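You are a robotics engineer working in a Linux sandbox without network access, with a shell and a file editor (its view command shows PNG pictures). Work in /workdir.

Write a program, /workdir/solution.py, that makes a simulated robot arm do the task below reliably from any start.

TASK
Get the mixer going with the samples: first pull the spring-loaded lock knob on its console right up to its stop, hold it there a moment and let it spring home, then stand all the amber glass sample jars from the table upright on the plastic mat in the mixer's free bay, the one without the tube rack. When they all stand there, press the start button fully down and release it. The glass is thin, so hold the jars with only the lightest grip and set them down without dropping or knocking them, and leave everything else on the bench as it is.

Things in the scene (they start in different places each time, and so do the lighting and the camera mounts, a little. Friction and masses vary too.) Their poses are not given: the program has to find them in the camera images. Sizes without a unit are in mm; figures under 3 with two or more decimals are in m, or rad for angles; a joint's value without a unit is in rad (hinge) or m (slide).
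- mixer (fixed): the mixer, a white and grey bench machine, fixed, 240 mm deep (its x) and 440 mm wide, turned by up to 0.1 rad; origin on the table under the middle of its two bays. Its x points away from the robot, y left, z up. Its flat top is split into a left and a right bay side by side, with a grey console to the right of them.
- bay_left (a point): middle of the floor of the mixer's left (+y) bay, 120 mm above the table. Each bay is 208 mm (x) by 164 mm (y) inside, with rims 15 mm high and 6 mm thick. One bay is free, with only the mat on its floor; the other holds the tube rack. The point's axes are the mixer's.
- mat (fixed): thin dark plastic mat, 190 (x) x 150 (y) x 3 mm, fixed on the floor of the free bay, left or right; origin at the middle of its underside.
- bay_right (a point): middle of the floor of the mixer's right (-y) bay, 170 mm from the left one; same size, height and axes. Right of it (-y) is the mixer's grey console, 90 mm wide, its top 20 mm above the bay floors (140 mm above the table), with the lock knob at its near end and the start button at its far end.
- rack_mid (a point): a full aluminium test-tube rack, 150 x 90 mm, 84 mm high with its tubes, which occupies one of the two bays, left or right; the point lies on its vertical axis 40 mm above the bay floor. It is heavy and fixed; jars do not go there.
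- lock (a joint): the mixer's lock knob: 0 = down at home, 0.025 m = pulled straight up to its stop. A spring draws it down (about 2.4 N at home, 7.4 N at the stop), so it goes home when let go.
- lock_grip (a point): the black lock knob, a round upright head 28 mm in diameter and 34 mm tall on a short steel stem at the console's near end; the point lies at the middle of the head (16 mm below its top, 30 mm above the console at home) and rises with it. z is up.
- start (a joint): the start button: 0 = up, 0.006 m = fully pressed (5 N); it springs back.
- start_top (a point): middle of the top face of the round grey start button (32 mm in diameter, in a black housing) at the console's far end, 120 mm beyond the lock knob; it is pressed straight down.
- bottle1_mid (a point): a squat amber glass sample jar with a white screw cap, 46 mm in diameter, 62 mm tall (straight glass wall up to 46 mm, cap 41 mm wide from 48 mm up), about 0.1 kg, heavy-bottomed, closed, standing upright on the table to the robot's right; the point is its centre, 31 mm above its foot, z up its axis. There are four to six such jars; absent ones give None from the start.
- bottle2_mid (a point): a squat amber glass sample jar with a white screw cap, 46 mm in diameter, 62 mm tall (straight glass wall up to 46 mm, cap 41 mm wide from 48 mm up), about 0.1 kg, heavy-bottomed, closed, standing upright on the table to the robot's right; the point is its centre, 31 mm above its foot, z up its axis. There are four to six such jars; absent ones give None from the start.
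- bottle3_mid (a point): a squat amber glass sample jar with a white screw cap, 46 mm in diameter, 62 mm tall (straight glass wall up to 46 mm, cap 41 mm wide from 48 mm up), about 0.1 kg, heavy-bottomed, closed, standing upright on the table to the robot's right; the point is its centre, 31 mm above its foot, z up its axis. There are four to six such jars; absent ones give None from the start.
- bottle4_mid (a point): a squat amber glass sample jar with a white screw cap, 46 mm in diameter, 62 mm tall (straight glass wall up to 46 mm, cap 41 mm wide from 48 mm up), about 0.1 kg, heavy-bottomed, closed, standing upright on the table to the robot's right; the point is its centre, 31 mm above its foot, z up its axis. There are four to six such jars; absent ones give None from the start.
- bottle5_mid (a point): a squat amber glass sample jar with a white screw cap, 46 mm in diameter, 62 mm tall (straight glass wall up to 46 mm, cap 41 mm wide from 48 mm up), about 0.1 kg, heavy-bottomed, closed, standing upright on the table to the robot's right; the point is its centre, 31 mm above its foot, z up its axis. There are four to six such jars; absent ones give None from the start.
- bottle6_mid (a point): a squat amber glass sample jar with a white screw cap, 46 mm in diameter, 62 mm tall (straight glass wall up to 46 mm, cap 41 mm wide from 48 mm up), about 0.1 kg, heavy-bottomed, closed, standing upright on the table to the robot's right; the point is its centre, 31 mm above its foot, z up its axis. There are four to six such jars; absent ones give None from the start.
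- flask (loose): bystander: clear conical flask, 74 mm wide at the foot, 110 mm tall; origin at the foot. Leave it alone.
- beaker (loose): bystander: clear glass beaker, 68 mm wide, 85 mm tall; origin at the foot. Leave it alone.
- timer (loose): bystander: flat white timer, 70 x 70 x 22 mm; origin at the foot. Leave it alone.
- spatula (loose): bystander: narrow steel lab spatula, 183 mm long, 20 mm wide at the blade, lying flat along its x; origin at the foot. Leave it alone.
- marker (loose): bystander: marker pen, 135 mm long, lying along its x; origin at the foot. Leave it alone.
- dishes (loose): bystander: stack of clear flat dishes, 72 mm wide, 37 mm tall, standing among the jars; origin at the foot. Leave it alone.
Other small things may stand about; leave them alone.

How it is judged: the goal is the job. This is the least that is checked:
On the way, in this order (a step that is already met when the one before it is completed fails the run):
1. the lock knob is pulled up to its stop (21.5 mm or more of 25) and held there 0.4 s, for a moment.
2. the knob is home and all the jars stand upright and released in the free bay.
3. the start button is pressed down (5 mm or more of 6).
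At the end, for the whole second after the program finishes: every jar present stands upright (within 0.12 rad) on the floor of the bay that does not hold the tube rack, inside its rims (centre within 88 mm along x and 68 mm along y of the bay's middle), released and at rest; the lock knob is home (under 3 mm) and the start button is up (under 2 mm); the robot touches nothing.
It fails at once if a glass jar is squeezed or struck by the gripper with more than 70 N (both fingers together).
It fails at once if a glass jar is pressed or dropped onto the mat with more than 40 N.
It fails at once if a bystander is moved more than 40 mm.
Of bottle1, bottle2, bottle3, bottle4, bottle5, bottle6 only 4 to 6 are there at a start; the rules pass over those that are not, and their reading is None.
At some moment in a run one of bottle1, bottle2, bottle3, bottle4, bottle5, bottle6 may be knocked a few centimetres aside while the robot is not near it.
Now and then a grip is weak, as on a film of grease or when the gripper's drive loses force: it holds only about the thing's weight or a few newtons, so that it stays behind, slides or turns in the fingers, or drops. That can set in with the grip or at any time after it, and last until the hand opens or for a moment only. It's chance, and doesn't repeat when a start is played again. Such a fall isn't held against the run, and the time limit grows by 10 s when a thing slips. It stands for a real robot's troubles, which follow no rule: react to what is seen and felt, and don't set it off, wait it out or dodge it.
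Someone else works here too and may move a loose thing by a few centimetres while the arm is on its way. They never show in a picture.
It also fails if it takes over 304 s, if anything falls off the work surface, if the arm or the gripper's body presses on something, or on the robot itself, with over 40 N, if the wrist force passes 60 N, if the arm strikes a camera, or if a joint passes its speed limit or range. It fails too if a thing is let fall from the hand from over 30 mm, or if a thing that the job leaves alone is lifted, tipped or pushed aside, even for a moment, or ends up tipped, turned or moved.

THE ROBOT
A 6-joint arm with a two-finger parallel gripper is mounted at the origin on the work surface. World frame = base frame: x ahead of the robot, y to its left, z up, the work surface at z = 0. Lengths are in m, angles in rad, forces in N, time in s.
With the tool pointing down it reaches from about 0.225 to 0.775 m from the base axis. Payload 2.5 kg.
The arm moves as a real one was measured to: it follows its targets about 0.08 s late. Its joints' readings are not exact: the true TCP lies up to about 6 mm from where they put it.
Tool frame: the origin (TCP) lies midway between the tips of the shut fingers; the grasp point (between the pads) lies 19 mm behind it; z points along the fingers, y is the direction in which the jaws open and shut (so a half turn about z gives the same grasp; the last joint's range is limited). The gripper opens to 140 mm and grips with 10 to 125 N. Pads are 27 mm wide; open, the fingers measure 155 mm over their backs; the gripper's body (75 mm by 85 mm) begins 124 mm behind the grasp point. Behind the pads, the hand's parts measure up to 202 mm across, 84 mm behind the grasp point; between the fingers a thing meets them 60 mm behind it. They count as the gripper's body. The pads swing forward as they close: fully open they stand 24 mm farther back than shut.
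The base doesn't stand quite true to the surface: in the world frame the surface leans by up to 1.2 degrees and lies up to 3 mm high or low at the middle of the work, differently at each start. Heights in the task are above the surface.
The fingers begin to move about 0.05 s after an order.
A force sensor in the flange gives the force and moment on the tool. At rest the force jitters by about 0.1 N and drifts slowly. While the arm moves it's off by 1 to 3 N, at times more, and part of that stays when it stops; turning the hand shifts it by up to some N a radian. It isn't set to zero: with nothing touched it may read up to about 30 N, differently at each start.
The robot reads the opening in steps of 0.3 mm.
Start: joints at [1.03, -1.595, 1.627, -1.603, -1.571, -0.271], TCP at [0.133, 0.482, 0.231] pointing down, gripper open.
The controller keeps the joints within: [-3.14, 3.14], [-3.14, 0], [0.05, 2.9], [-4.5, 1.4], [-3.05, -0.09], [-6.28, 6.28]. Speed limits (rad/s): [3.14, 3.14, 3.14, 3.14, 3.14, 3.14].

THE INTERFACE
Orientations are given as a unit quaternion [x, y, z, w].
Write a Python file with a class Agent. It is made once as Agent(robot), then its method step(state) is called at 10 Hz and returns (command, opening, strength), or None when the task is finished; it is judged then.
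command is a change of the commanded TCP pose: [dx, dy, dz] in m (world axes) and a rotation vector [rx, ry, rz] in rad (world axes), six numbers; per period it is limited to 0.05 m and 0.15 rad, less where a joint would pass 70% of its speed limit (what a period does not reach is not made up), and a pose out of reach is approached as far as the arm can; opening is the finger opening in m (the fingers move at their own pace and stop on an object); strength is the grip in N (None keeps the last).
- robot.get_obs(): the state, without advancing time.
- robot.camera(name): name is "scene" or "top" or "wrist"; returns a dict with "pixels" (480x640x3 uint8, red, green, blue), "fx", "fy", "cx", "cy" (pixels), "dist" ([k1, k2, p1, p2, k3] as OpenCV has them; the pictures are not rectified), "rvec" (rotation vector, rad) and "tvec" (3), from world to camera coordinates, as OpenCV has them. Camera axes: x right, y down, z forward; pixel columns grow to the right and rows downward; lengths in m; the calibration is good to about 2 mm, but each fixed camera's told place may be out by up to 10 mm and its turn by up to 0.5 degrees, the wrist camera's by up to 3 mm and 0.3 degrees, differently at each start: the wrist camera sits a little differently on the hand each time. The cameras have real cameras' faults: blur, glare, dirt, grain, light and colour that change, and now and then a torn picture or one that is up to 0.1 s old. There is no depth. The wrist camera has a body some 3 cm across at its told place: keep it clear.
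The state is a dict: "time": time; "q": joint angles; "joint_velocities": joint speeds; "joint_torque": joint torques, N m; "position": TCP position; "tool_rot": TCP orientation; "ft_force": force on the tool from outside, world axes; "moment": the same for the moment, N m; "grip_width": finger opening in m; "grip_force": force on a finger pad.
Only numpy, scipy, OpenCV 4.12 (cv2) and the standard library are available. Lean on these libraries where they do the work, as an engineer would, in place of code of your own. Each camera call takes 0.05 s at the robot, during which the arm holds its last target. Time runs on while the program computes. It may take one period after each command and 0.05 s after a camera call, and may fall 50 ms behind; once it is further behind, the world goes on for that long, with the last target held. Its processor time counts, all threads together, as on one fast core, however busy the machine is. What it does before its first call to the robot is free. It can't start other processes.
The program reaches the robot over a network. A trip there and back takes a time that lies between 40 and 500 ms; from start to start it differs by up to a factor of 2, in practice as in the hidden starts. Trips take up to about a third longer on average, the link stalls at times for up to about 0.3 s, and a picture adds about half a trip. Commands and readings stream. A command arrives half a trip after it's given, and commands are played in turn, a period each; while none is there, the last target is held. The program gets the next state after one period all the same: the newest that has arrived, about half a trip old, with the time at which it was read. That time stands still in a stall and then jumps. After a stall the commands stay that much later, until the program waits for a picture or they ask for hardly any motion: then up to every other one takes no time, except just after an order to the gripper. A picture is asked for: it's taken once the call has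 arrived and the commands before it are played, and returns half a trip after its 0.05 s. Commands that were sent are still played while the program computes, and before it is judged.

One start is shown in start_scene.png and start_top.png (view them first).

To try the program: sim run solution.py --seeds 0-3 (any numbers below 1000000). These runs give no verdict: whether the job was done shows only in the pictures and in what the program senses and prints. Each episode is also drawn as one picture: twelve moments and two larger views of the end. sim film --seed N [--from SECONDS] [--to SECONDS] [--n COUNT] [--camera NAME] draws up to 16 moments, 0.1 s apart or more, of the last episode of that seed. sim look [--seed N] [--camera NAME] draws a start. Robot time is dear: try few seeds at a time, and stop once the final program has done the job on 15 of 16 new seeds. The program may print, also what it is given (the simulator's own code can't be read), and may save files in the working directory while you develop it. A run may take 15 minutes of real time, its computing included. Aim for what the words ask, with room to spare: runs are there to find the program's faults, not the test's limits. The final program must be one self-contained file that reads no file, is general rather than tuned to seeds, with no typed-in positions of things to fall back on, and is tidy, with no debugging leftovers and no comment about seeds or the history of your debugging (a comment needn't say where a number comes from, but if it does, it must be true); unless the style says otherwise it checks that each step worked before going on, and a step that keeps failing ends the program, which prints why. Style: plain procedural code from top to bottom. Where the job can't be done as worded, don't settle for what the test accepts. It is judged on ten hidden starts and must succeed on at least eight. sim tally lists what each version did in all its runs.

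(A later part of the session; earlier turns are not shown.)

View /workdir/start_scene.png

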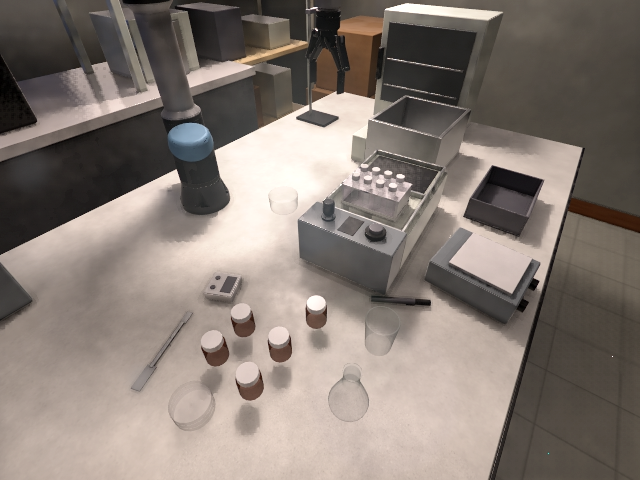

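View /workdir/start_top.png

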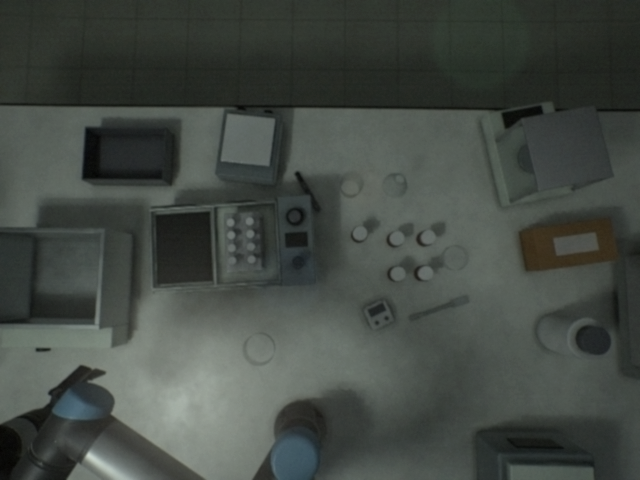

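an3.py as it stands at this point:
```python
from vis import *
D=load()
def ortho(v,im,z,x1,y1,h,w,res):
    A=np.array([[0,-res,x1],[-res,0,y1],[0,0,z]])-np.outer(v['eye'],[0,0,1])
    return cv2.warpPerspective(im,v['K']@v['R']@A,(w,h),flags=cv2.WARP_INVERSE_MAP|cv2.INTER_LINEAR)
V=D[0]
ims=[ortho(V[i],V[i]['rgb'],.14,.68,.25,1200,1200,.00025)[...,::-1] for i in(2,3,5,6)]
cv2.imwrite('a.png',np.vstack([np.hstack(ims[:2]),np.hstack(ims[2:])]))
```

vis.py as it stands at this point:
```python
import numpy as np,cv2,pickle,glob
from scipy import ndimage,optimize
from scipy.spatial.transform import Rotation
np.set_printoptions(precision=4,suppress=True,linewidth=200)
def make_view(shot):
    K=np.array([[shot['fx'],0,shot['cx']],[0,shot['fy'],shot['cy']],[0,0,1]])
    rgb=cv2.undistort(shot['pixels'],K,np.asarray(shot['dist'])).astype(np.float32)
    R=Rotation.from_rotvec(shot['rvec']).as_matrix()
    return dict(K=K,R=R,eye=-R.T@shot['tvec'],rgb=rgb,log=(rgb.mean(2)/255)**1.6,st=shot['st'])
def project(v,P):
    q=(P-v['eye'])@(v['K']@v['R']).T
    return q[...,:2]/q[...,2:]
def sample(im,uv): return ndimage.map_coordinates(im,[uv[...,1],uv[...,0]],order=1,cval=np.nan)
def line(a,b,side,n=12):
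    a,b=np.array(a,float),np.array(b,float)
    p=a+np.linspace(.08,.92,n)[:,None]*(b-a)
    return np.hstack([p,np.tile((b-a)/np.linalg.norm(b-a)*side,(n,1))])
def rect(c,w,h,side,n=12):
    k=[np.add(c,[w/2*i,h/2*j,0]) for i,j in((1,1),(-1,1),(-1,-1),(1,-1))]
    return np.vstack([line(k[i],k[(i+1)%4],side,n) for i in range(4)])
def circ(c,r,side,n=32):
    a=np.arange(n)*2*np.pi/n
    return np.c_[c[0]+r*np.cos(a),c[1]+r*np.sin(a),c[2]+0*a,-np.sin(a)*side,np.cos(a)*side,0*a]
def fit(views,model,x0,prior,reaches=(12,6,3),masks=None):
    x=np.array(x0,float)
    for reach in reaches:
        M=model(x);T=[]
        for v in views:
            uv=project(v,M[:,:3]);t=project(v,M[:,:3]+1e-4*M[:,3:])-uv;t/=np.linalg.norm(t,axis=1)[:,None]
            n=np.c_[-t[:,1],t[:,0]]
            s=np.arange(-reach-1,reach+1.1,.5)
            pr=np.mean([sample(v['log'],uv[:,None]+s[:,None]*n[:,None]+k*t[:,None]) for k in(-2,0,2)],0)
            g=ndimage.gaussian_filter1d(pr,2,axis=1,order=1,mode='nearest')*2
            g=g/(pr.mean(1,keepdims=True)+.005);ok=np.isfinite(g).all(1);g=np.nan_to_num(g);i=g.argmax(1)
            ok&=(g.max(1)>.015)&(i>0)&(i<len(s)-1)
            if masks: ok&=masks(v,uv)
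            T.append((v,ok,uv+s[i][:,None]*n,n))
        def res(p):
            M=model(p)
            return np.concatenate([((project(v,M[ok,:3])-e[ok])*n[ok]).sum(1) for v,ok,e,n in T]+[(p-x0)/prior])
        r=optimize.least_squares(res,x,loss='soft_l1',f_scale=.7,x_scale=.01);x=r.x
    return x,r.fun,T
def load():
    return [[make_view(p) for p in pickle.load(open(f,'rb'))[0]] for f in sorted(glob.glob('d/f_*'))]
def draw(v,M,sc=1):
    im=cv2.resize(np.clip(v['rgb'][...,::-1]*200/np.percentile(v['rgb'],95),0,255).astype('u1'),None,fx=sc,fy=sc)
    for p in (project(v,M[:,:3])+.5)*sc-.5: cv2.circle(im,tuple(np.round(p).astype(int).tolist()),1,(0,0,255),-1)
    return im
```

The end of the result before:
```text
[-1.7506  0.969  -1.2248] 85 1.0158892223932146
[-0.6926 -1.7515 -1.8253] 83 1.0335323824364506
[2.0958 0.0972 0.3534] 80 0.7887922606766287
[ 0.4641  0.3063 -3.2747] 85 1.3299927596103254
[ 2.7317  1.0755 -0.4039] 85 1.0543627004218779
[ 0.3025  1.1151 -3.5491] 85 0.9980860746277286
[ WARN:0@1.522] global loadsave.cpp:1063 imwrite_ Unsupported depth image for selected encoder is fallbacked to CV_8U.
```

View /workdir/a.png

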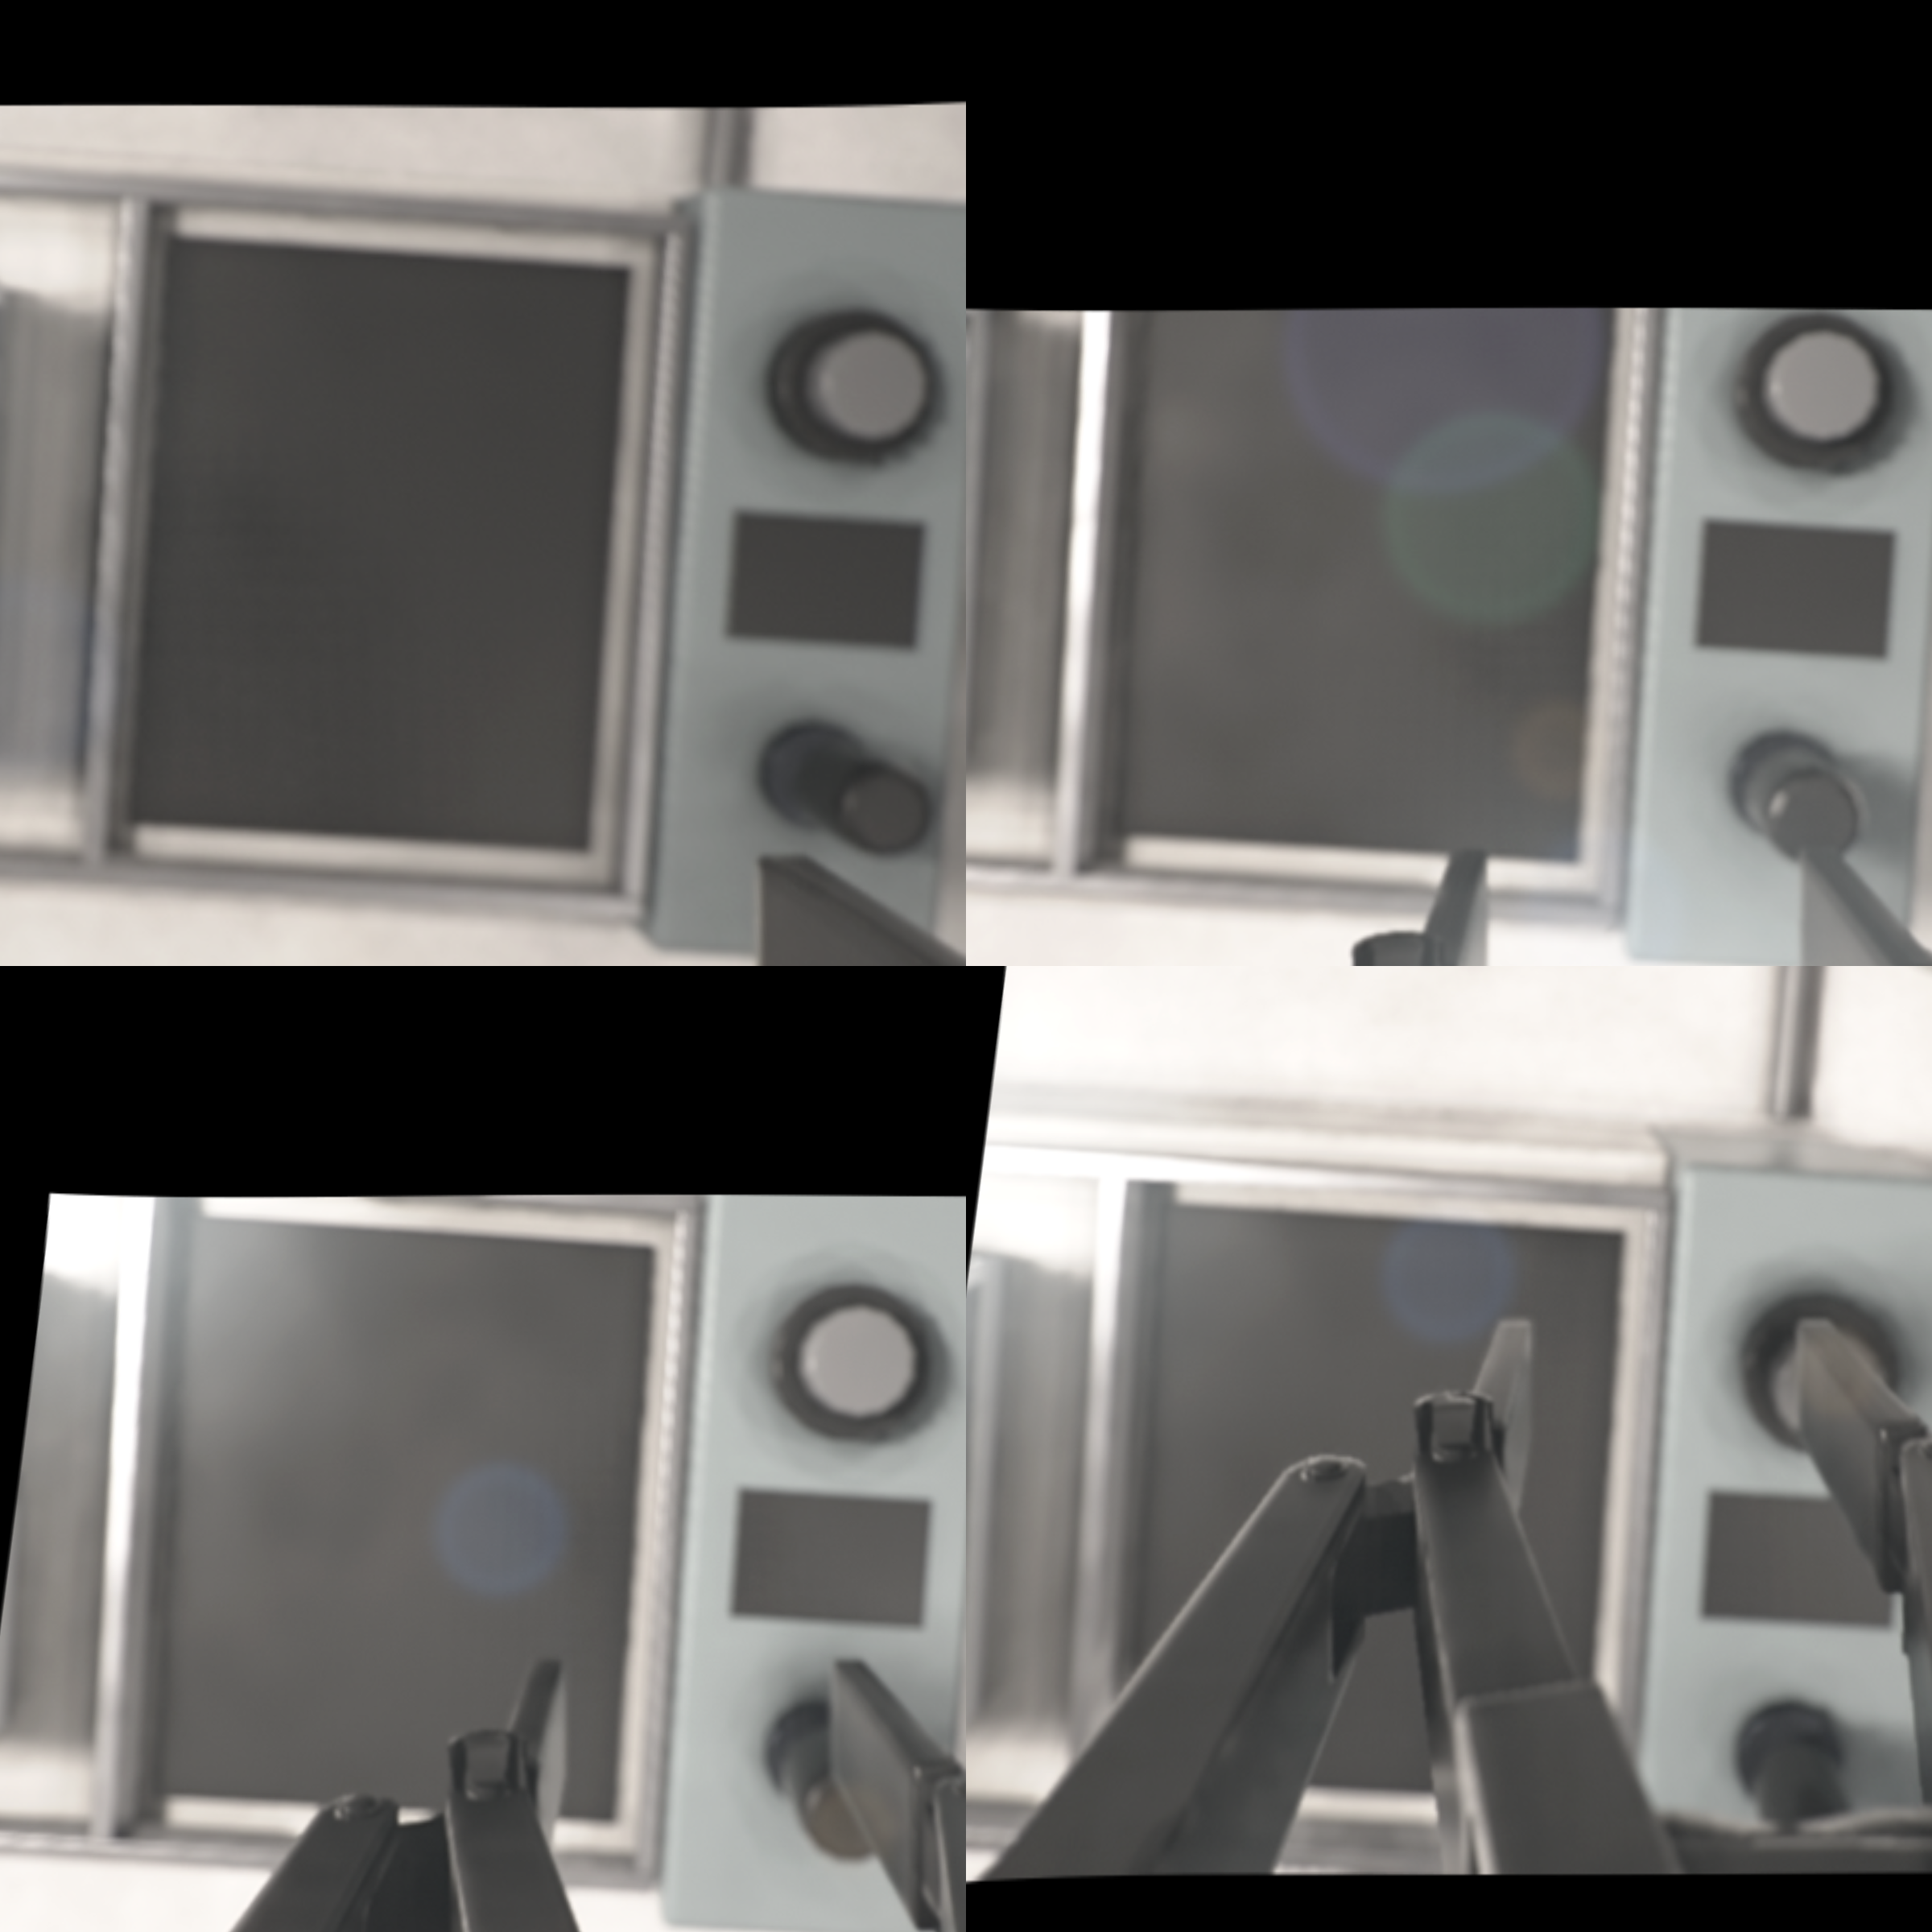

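```bash
cd /workdir; cat >> vis.py <<'E'
def ortho(v,im,z,x1,y1,h,w,res):
    A=np.array([[0,-res,x1],[-res,0,y1],[0,0,z]])-np.outer(v['eye'],[0,0,1])
    return cv2.warpPerspective(im,v['K']@v['R']@A,(w,h),flags=cv2.WARP_INVERSE_MAP|cv2.INTER_LINEAR,borderMode=cv2.BORDER_REPLICATE)
def fingers(x,st):
    w=st['grip_width']/2;z=-.024;t=.0075;h=.0135
    M=[]
    for s in(1,-1):
        M+=[line([h,s*w,z],[h,s*(w+t),z],-s,8),line([-h,s*w,z],[h,s*w,z],-s)]
    M=np.vstack(M);R=Rotation.from_quat(st['tool_rot']).as_matrix()
    return np.c_[(M[:,:3]+x)@R.T+st['position'],M[:,3:]@R.T]
def mixer_local(side,g=(0,-.22,.141,.06,.16,.016,.04,.06)):
    return np.vstack([rect([0,side*.085,.123],.19,.15,1,16),rect(g[:3],g[6],g[7],1,10),circ([g[3],g[1],g[4]],g[5],-1)])
def placed(M,p):
    R=Rotation.from_rotvec(p[3:6]).as_matrix()
    return np.c_[M[:,:3]@R.T+p[:3],M[:,3:]@R.T]
def coarse(v):
    res=.003
    o=cv2.GaussianBlur(np.log(ortho(v,v['rgb'],.13,.9,.8,270,450,res).mean(2)+8),(0,0),1)
    g=np.dstack([cv2.Sobel(o,-1,0,1),cv2.Sobel(o,-1,1,0)])/8
    g/=np.linalg.norm(g,axis=2,keepdims=True)+.02
    out=[]
    for side in(1,-1):
      best=(-1,)
      for yaw in np.arange(-.12,.121,.02):
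        M=np.vstack([rect([0,side*.085,0],.19,.15,1,24),rect([0,-.22,0],.04,.06,1,10),circ([.06,-.22,0],.026,1,24),circ([-.06,-.22,0],.017,1,16),line([.12,-.265,0],[-.12,-.265,0],-1,24)])
        M=placed(M,[0,0,0,0,0,yaw]);T=np.zeros((101,201,2),'f4')
        T[np.round(50-M[:,0]/res).astype(int),np.round(100-M[:,1]/res).astype(int)]=np.c_[-M[:,4],M[:,3]]
        s=cv2.matchTemplate(g,T,cv2.TM_CCORR)/len(M)
        _,m,_,(c,r)=cv2.minMaxLoc(s)
        best=max(best,(m,side,.9-(r+50)*res,.8-(c+100)*res,yaw))
      out.append(best)
    return sorted(out)[::-1]
E
cat > an3.py <<'E'
from vis import *
import time
D=load();ims=[]
for V in D:
    t=time.process_time();c=coarse(V[0]);print(np.array(c).ravel(),time.process_time()-t)
    v=V[2];off,r,T=fit([v],lambda x:fingers(x,v['st']),np.zeros(3),np.full(3,.002));print(' off',off*1e3,np.median(abs(r)))
    for v in V[2:]: 
        if v['K'][0,0]==485: v['eye']=v['eye']-Rotation.from_quat(v['st']['tool_rot']).apply(off)
    _,side,x,y,yaw=c[0]
    ML=mixer_local(side)
    mk=lambda v,uv:uv[:,1]<235
    p,r,T=fit([V[2]],lambda p:placed(ML,p),[x,y,0,0,0,yaw],[.03,.03,.005,.005,.005,.03],(24,12,6,3),mk);print(' one',p,len(r),np.median(abs(r)))
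    g0=np.array((0,-.22,.141,.06,.16,.016,.04,.06))
    q,r,T=fit([V[i] for i in(2,3,5,6)],lambda q:placed(mixer_local(side,q[6:]),q[:6]),np.r_[p,g0],[.03,.03,.01,.02,.02,.03]+[.01]*8,(12,6,3,3),mk);print(' all',q,len(r),np.median(abs(r)))
    M=placed(np.vstack([mixer_local(side,q[6:]),circ([-.06,-.22,.186],.014,1),circ([-.06,-.22,.14],.017,1)]),q[:6])
    ims.append(np.hstack([draw(V[i],M)[:300] for i in(2,3,5)]))
cv2.imwrite('a.png',np.vstack(ims))
E
python3 an3.py
```

View /workdir/a.png

```text
[ 0.8197 -1.      0.519   0.212  -0.08    0.4334  1.      0.528   0.212  -0.12  ] 0.19891102000000016
 off [-1.5315  0.968  -1.3632] 0.3959351734607203
 one [ 0.514   0.2291  0.025   0.0571 -0.0009 -0.0523] 123 0.49702888626151287
 all [ 0.5085  0.2302  0.0273  0.1162  0.0506 -0.0647 -0.0013 -0.2231  0.1371  0.0592  0.1538  0.0165  0.0401  0.0622] 359 1.0503759370279138
[ 0.8367 -1.      0.513   0.257   0.1     0.4324  1.      0.534   0.278   0.02  ] 0.18119366300000017
 off [ 0.9888 -1.7952 -1.8691] 0.049670980947505744
 one [0.5165 0.2651 0.03   0.0727 0.0388 0.122 ] 135 0.5777571294256593
 all [ 0.5176  0.2591  0.0268  0.0176  0.04    0.1102  0.0007 -0.2292  0.1119  0.0581  0.1384  0.0153  0.041   0.0616] 311 0.5461156277580963
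[ 0.8469 -1.      0.516   0.242   0.08    0.4988  1.      0.528   0.071   0.08  ] 0.19050665599999972
 off [2.5545 0.0993 0.2921] 0.43317558451121135
 one [ 0.5217  0.2413  0.0012  0.0021 -0.      0.1047] 142 0.1505491549867444
 all [ 0.5264  0.2296  0.0051 -0.0709 -0.0386  0.0822  0.0028 -0.2197  0.1148  0.0625  0.14    0.0151  0.0407  0.0607] 371 1.455750874502084
[ 0.7442 -1.      0.513   0.203  -0.02    0.483   1.      0.513   0.212  -0.02  ] 0.18905857000000026
 off [ 0.6263  0.2533 -3.417 ] 0.4394132455693801
 one [ 0.5164  0.2245  0.0142  0.0267 -0.0007 -0.0053] 125 1.110982945100861
 all [ 0.5144  0.2125  0.0243 -0.0117 -0.0033  0.0312 -0.01   -0.2225  0.1044  0.0504  0.1279  0.0154  0.0405  0.0607] 352 0.8416980605471958
[ 0.7662  1.      0.534   0.236  -0.04    0.4407 -1.      0.543   0.407  -0.06  ] 0.18782020899999985
 off [ 2.8919  1.0201 -0.6261] 0.015247268624268492
 one [ 0.5335  0.2544  0.024   0.1077  0.0118 -0.0138] 142 0.4862731584629572
 all [ 0.5355  0.2442  0.0349  0.0319 -0.0215 -0.025   0.0018 -0.2226  0.1077  0.0618  0.1294  0.0154  0.0406  0.0612] 292 0.5437143511022919
[ 0.8916  1.      0.516   0.224   0.02    0.4449 -1.      0.507   0.395   0.    ] 0.19669401500000028
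 off [ 0.437   1.0278 -3.6805] 0.013477402182656953
 one [ 0.5241  0.2301  0.0036  0.0011 -0.0011  0.0316] 126 0.09751043866093898
 all [ 0.5238  0.2325 -0.0004  0.0185  0.0058  0.0352 -0.0046 -0.2241  0.1405  0.0554  0.1637  0.0153  0.0411  0.0618] 312 0.5935995135707892
```

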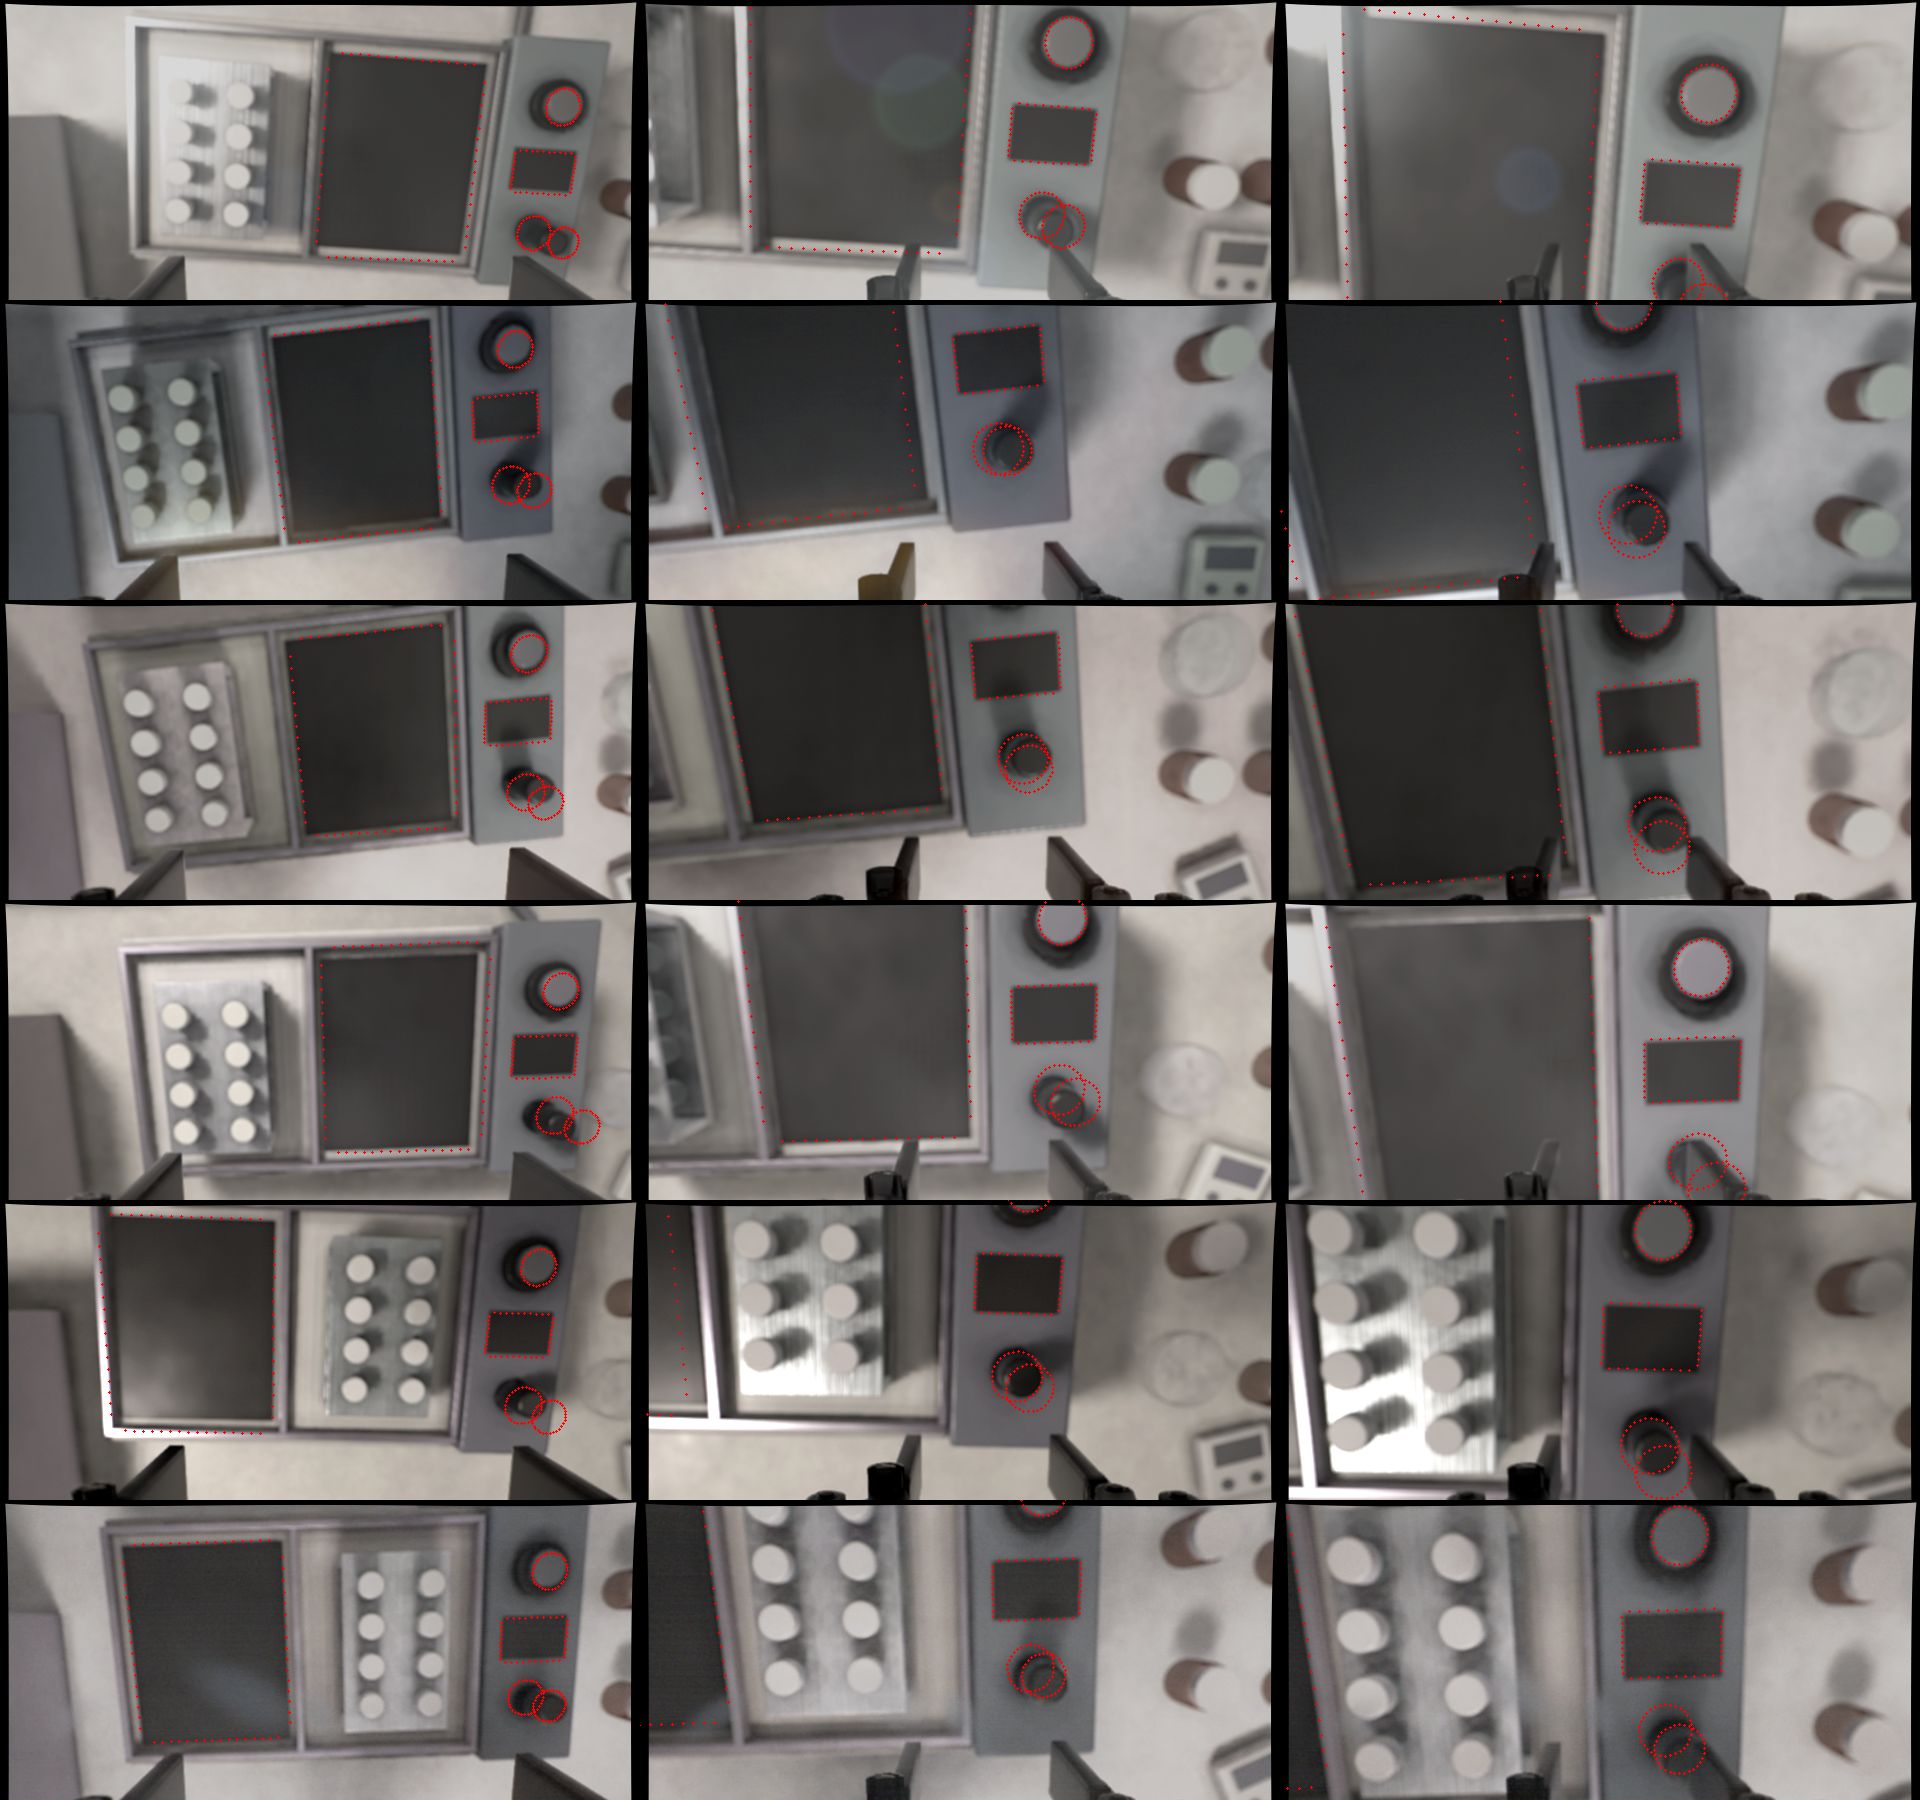

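```bash
cd /workdir; python3 - <<'E'
s=open('vis.py').read()
s=s.replace("return np.concatenate([((project(v,M[ok,:3])-e[ok])*n[ok]).sum(1) for v,ok,e,n in T]+[(p-x0)/prior])","m=np.concatenate([((project(v,M[ok,:3])-e[ok])*n[ok]).sum(1) for v,ok,e,n in T]);return np.r_[np.arcsinh(m/.7)*.7,(p-x0)/prior*2]").replace("loss='soft_l1',f_scale=.7,","")
open('vis.py','w').write(s)
E
cat > an3.py <<'E'
from vis import *
import time
D=load();ims=[]
for V in D:
    c=coarse(V[0]);cw=coarse(V[2]);print(np.array(cw).ravel())
    v=V[2];off,r,T=fit([v],lambda x:fingers(x,v['st']),np.zeros(3),np.full(3,.002))
    for v in V[2:]: 
        if v['K'][0,0]==485: v['eye']=v['eye']-Rotation.from_quat(v['st']['tool_rot']).apply(off)
    _,side,x,y,yaw=cw[0]
    ML=mixer_local(side)[64:]
    mk=lambda v,uv:uv[:,1]<235
    p,r,T=fit([V[2]],lambda p:placed(ML,p),[x,y,0,0,0,yaw],[.03,.03,.002,.002,.002,.03],(12,6,3),mk);print(' one',p,len(r),np.median(abs(r)))
    p,r,T=fit([V[i] for i in(2,3,5,6)],lambda p:placed(ML,p),p,[.03,.03,.02,.005,.005,.03],(12,6,3),mk);print(' con',p,len(r),np.median(abs(r)))
    g0=np.array((0,-.22,.141,.06,.16,.016,.04,.06))
    q,r,T=fit([V[i] for i in(2,3,5,6)],lambda q:placed(mixer_local(side,q[6:]),q[:6]),np.r_[p,g0],[.03,.03,.01,.01,.01,.03]+[.003]*8,(4,3,3),mk);print(' all',q,len(r),np.median(abs(r)))
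    M=placed(np.vstack([mixer_local(side,q[6:]),circ([-.06,-.22,.186],.014,1),circ([-.06,-.22,.14],.017,1)]),q[:6])
    ims.append(np.hstack([draw(V[i],M)[:300] for i in(2,3,5)]))
cv2.imwrite('a.png',np.vstack(ims))
E
python3 an3.py
```

View /workdir/a.png

```text
[ 0.692  -1.      0.513   0.215  -0.06    0.4341  1.      0.504   0.047  -0.06  ]
 one [ 0.5172  0.2147 -0.0008  0.0003 -0.     -0.0706] 78 0.30465662446724884
 con [ 0.5147  0.2127 -0.0035  0.0004  0.0011 -0.0726] 222 0.7942351156983992
 all [ 0.5131  0.2161  0.0016  0.0086  0.0004 -0.0681  0.0005 -0.2218  0.1399  0.061   0.1584  0.0157  0.0402  0.06  ] 348 0.7462443464974047
[ 0.7781 -1.      0.528   0.251   0.1     0.4837  1.      0.54    0.266   0.06  ]
 one [ 0.5279  0.2512 -0.0005  0.0001  0.      0.1089] 78 0.4366746800412456
 con [ 0.5268  0.2491 -0.0034  0.0001 -0.0004  0.1019] 204 1.0258213297341883
 all [ 0.5248  0.2514 -0.0018  0.0101  0.0006  0.1051  0.0012 -0.2215  0.139   0.0597  0.1618  0.0152  0.0407  0.0613] 371 0.7661741166449616
[ 0.8277 -1.      0.528   0.236   0.1     0.4294  1.      0.543   0.074   0.1   ]
 one [ 0.5226  0.2404 -0.0004  0.0001  0.      0.1032] 78 0.3637557340280003
 con [ 0.5222  0.2393 -0.0006  0.0004 -0.0002  0.0914] 208 0.986461633154101
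 all [ 0.5181  0.2414  0.      0.0089 -0.0022  0.1042  0.0015 -0.2219  0.1392  0.0603  0.1626  0.0151  0.0405  0.0611] 370 0.5308341335945137
[ 0.7161 -1.      0.516   0.215   0.      0.43    1.      0.516   0.05    0.    ]
 one [ 0.5111  0.2156 -0.0011  0.0004  0.      0.0153] 78 0.33059071359268644
 con [ 0.5065  0.2116 -0.0059  0.0007  0.0003  0.0211] 224 0.913202584199128
 all [ 0.5043  0.214  -0.0017  0.0068 -0.0107  0.0368  0.0002 -0.2215  0.1383  0.0604  0.1603  0.0154  0.04    0.0604] 369 0.8445557876917049
[ 0.584   1.      0.543   0.236  -0.02    0.4458 -1.      0.513   0.218   0.1   ]
 one [ 0.5396  0.2405 -0.0007  0.0002  0.     -0.034 ] 78 0.23291205143939342
 con [ 0.5383  0.2385 -0.0033  0.0005 -0.0001 -0.0393] 217 0.8402528928441731
 all [ 0.5379  0.2429  0.0014  0.0095  0.0007 -0.0341 -0.0008 -0.2231  0.1381  0.0585  0.1605  0.0154  0.0404  0.0607] 306 0.8063234667760759
[ 0.7965  1.      0.522   0.224   0.04    0.4818 -1.      0.54    0.218  -0.02  ]
 one [ 0.524   0.2283 -0.0002  0.      0.      0.0312] 78 0.44587749471475896
 con [ 0.5237  0.2266 -0.0012  0.0001  0.0003  0.0186] 222 0.9198041296450605
 all [ 0.5242  0.2317  0.      0.0112 -0.003   0.028  -0.0021 -0.2241  0.1393  0.0583  0.1606  0.0153  0.041   0.0615] 311 0.6684636214390491
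```

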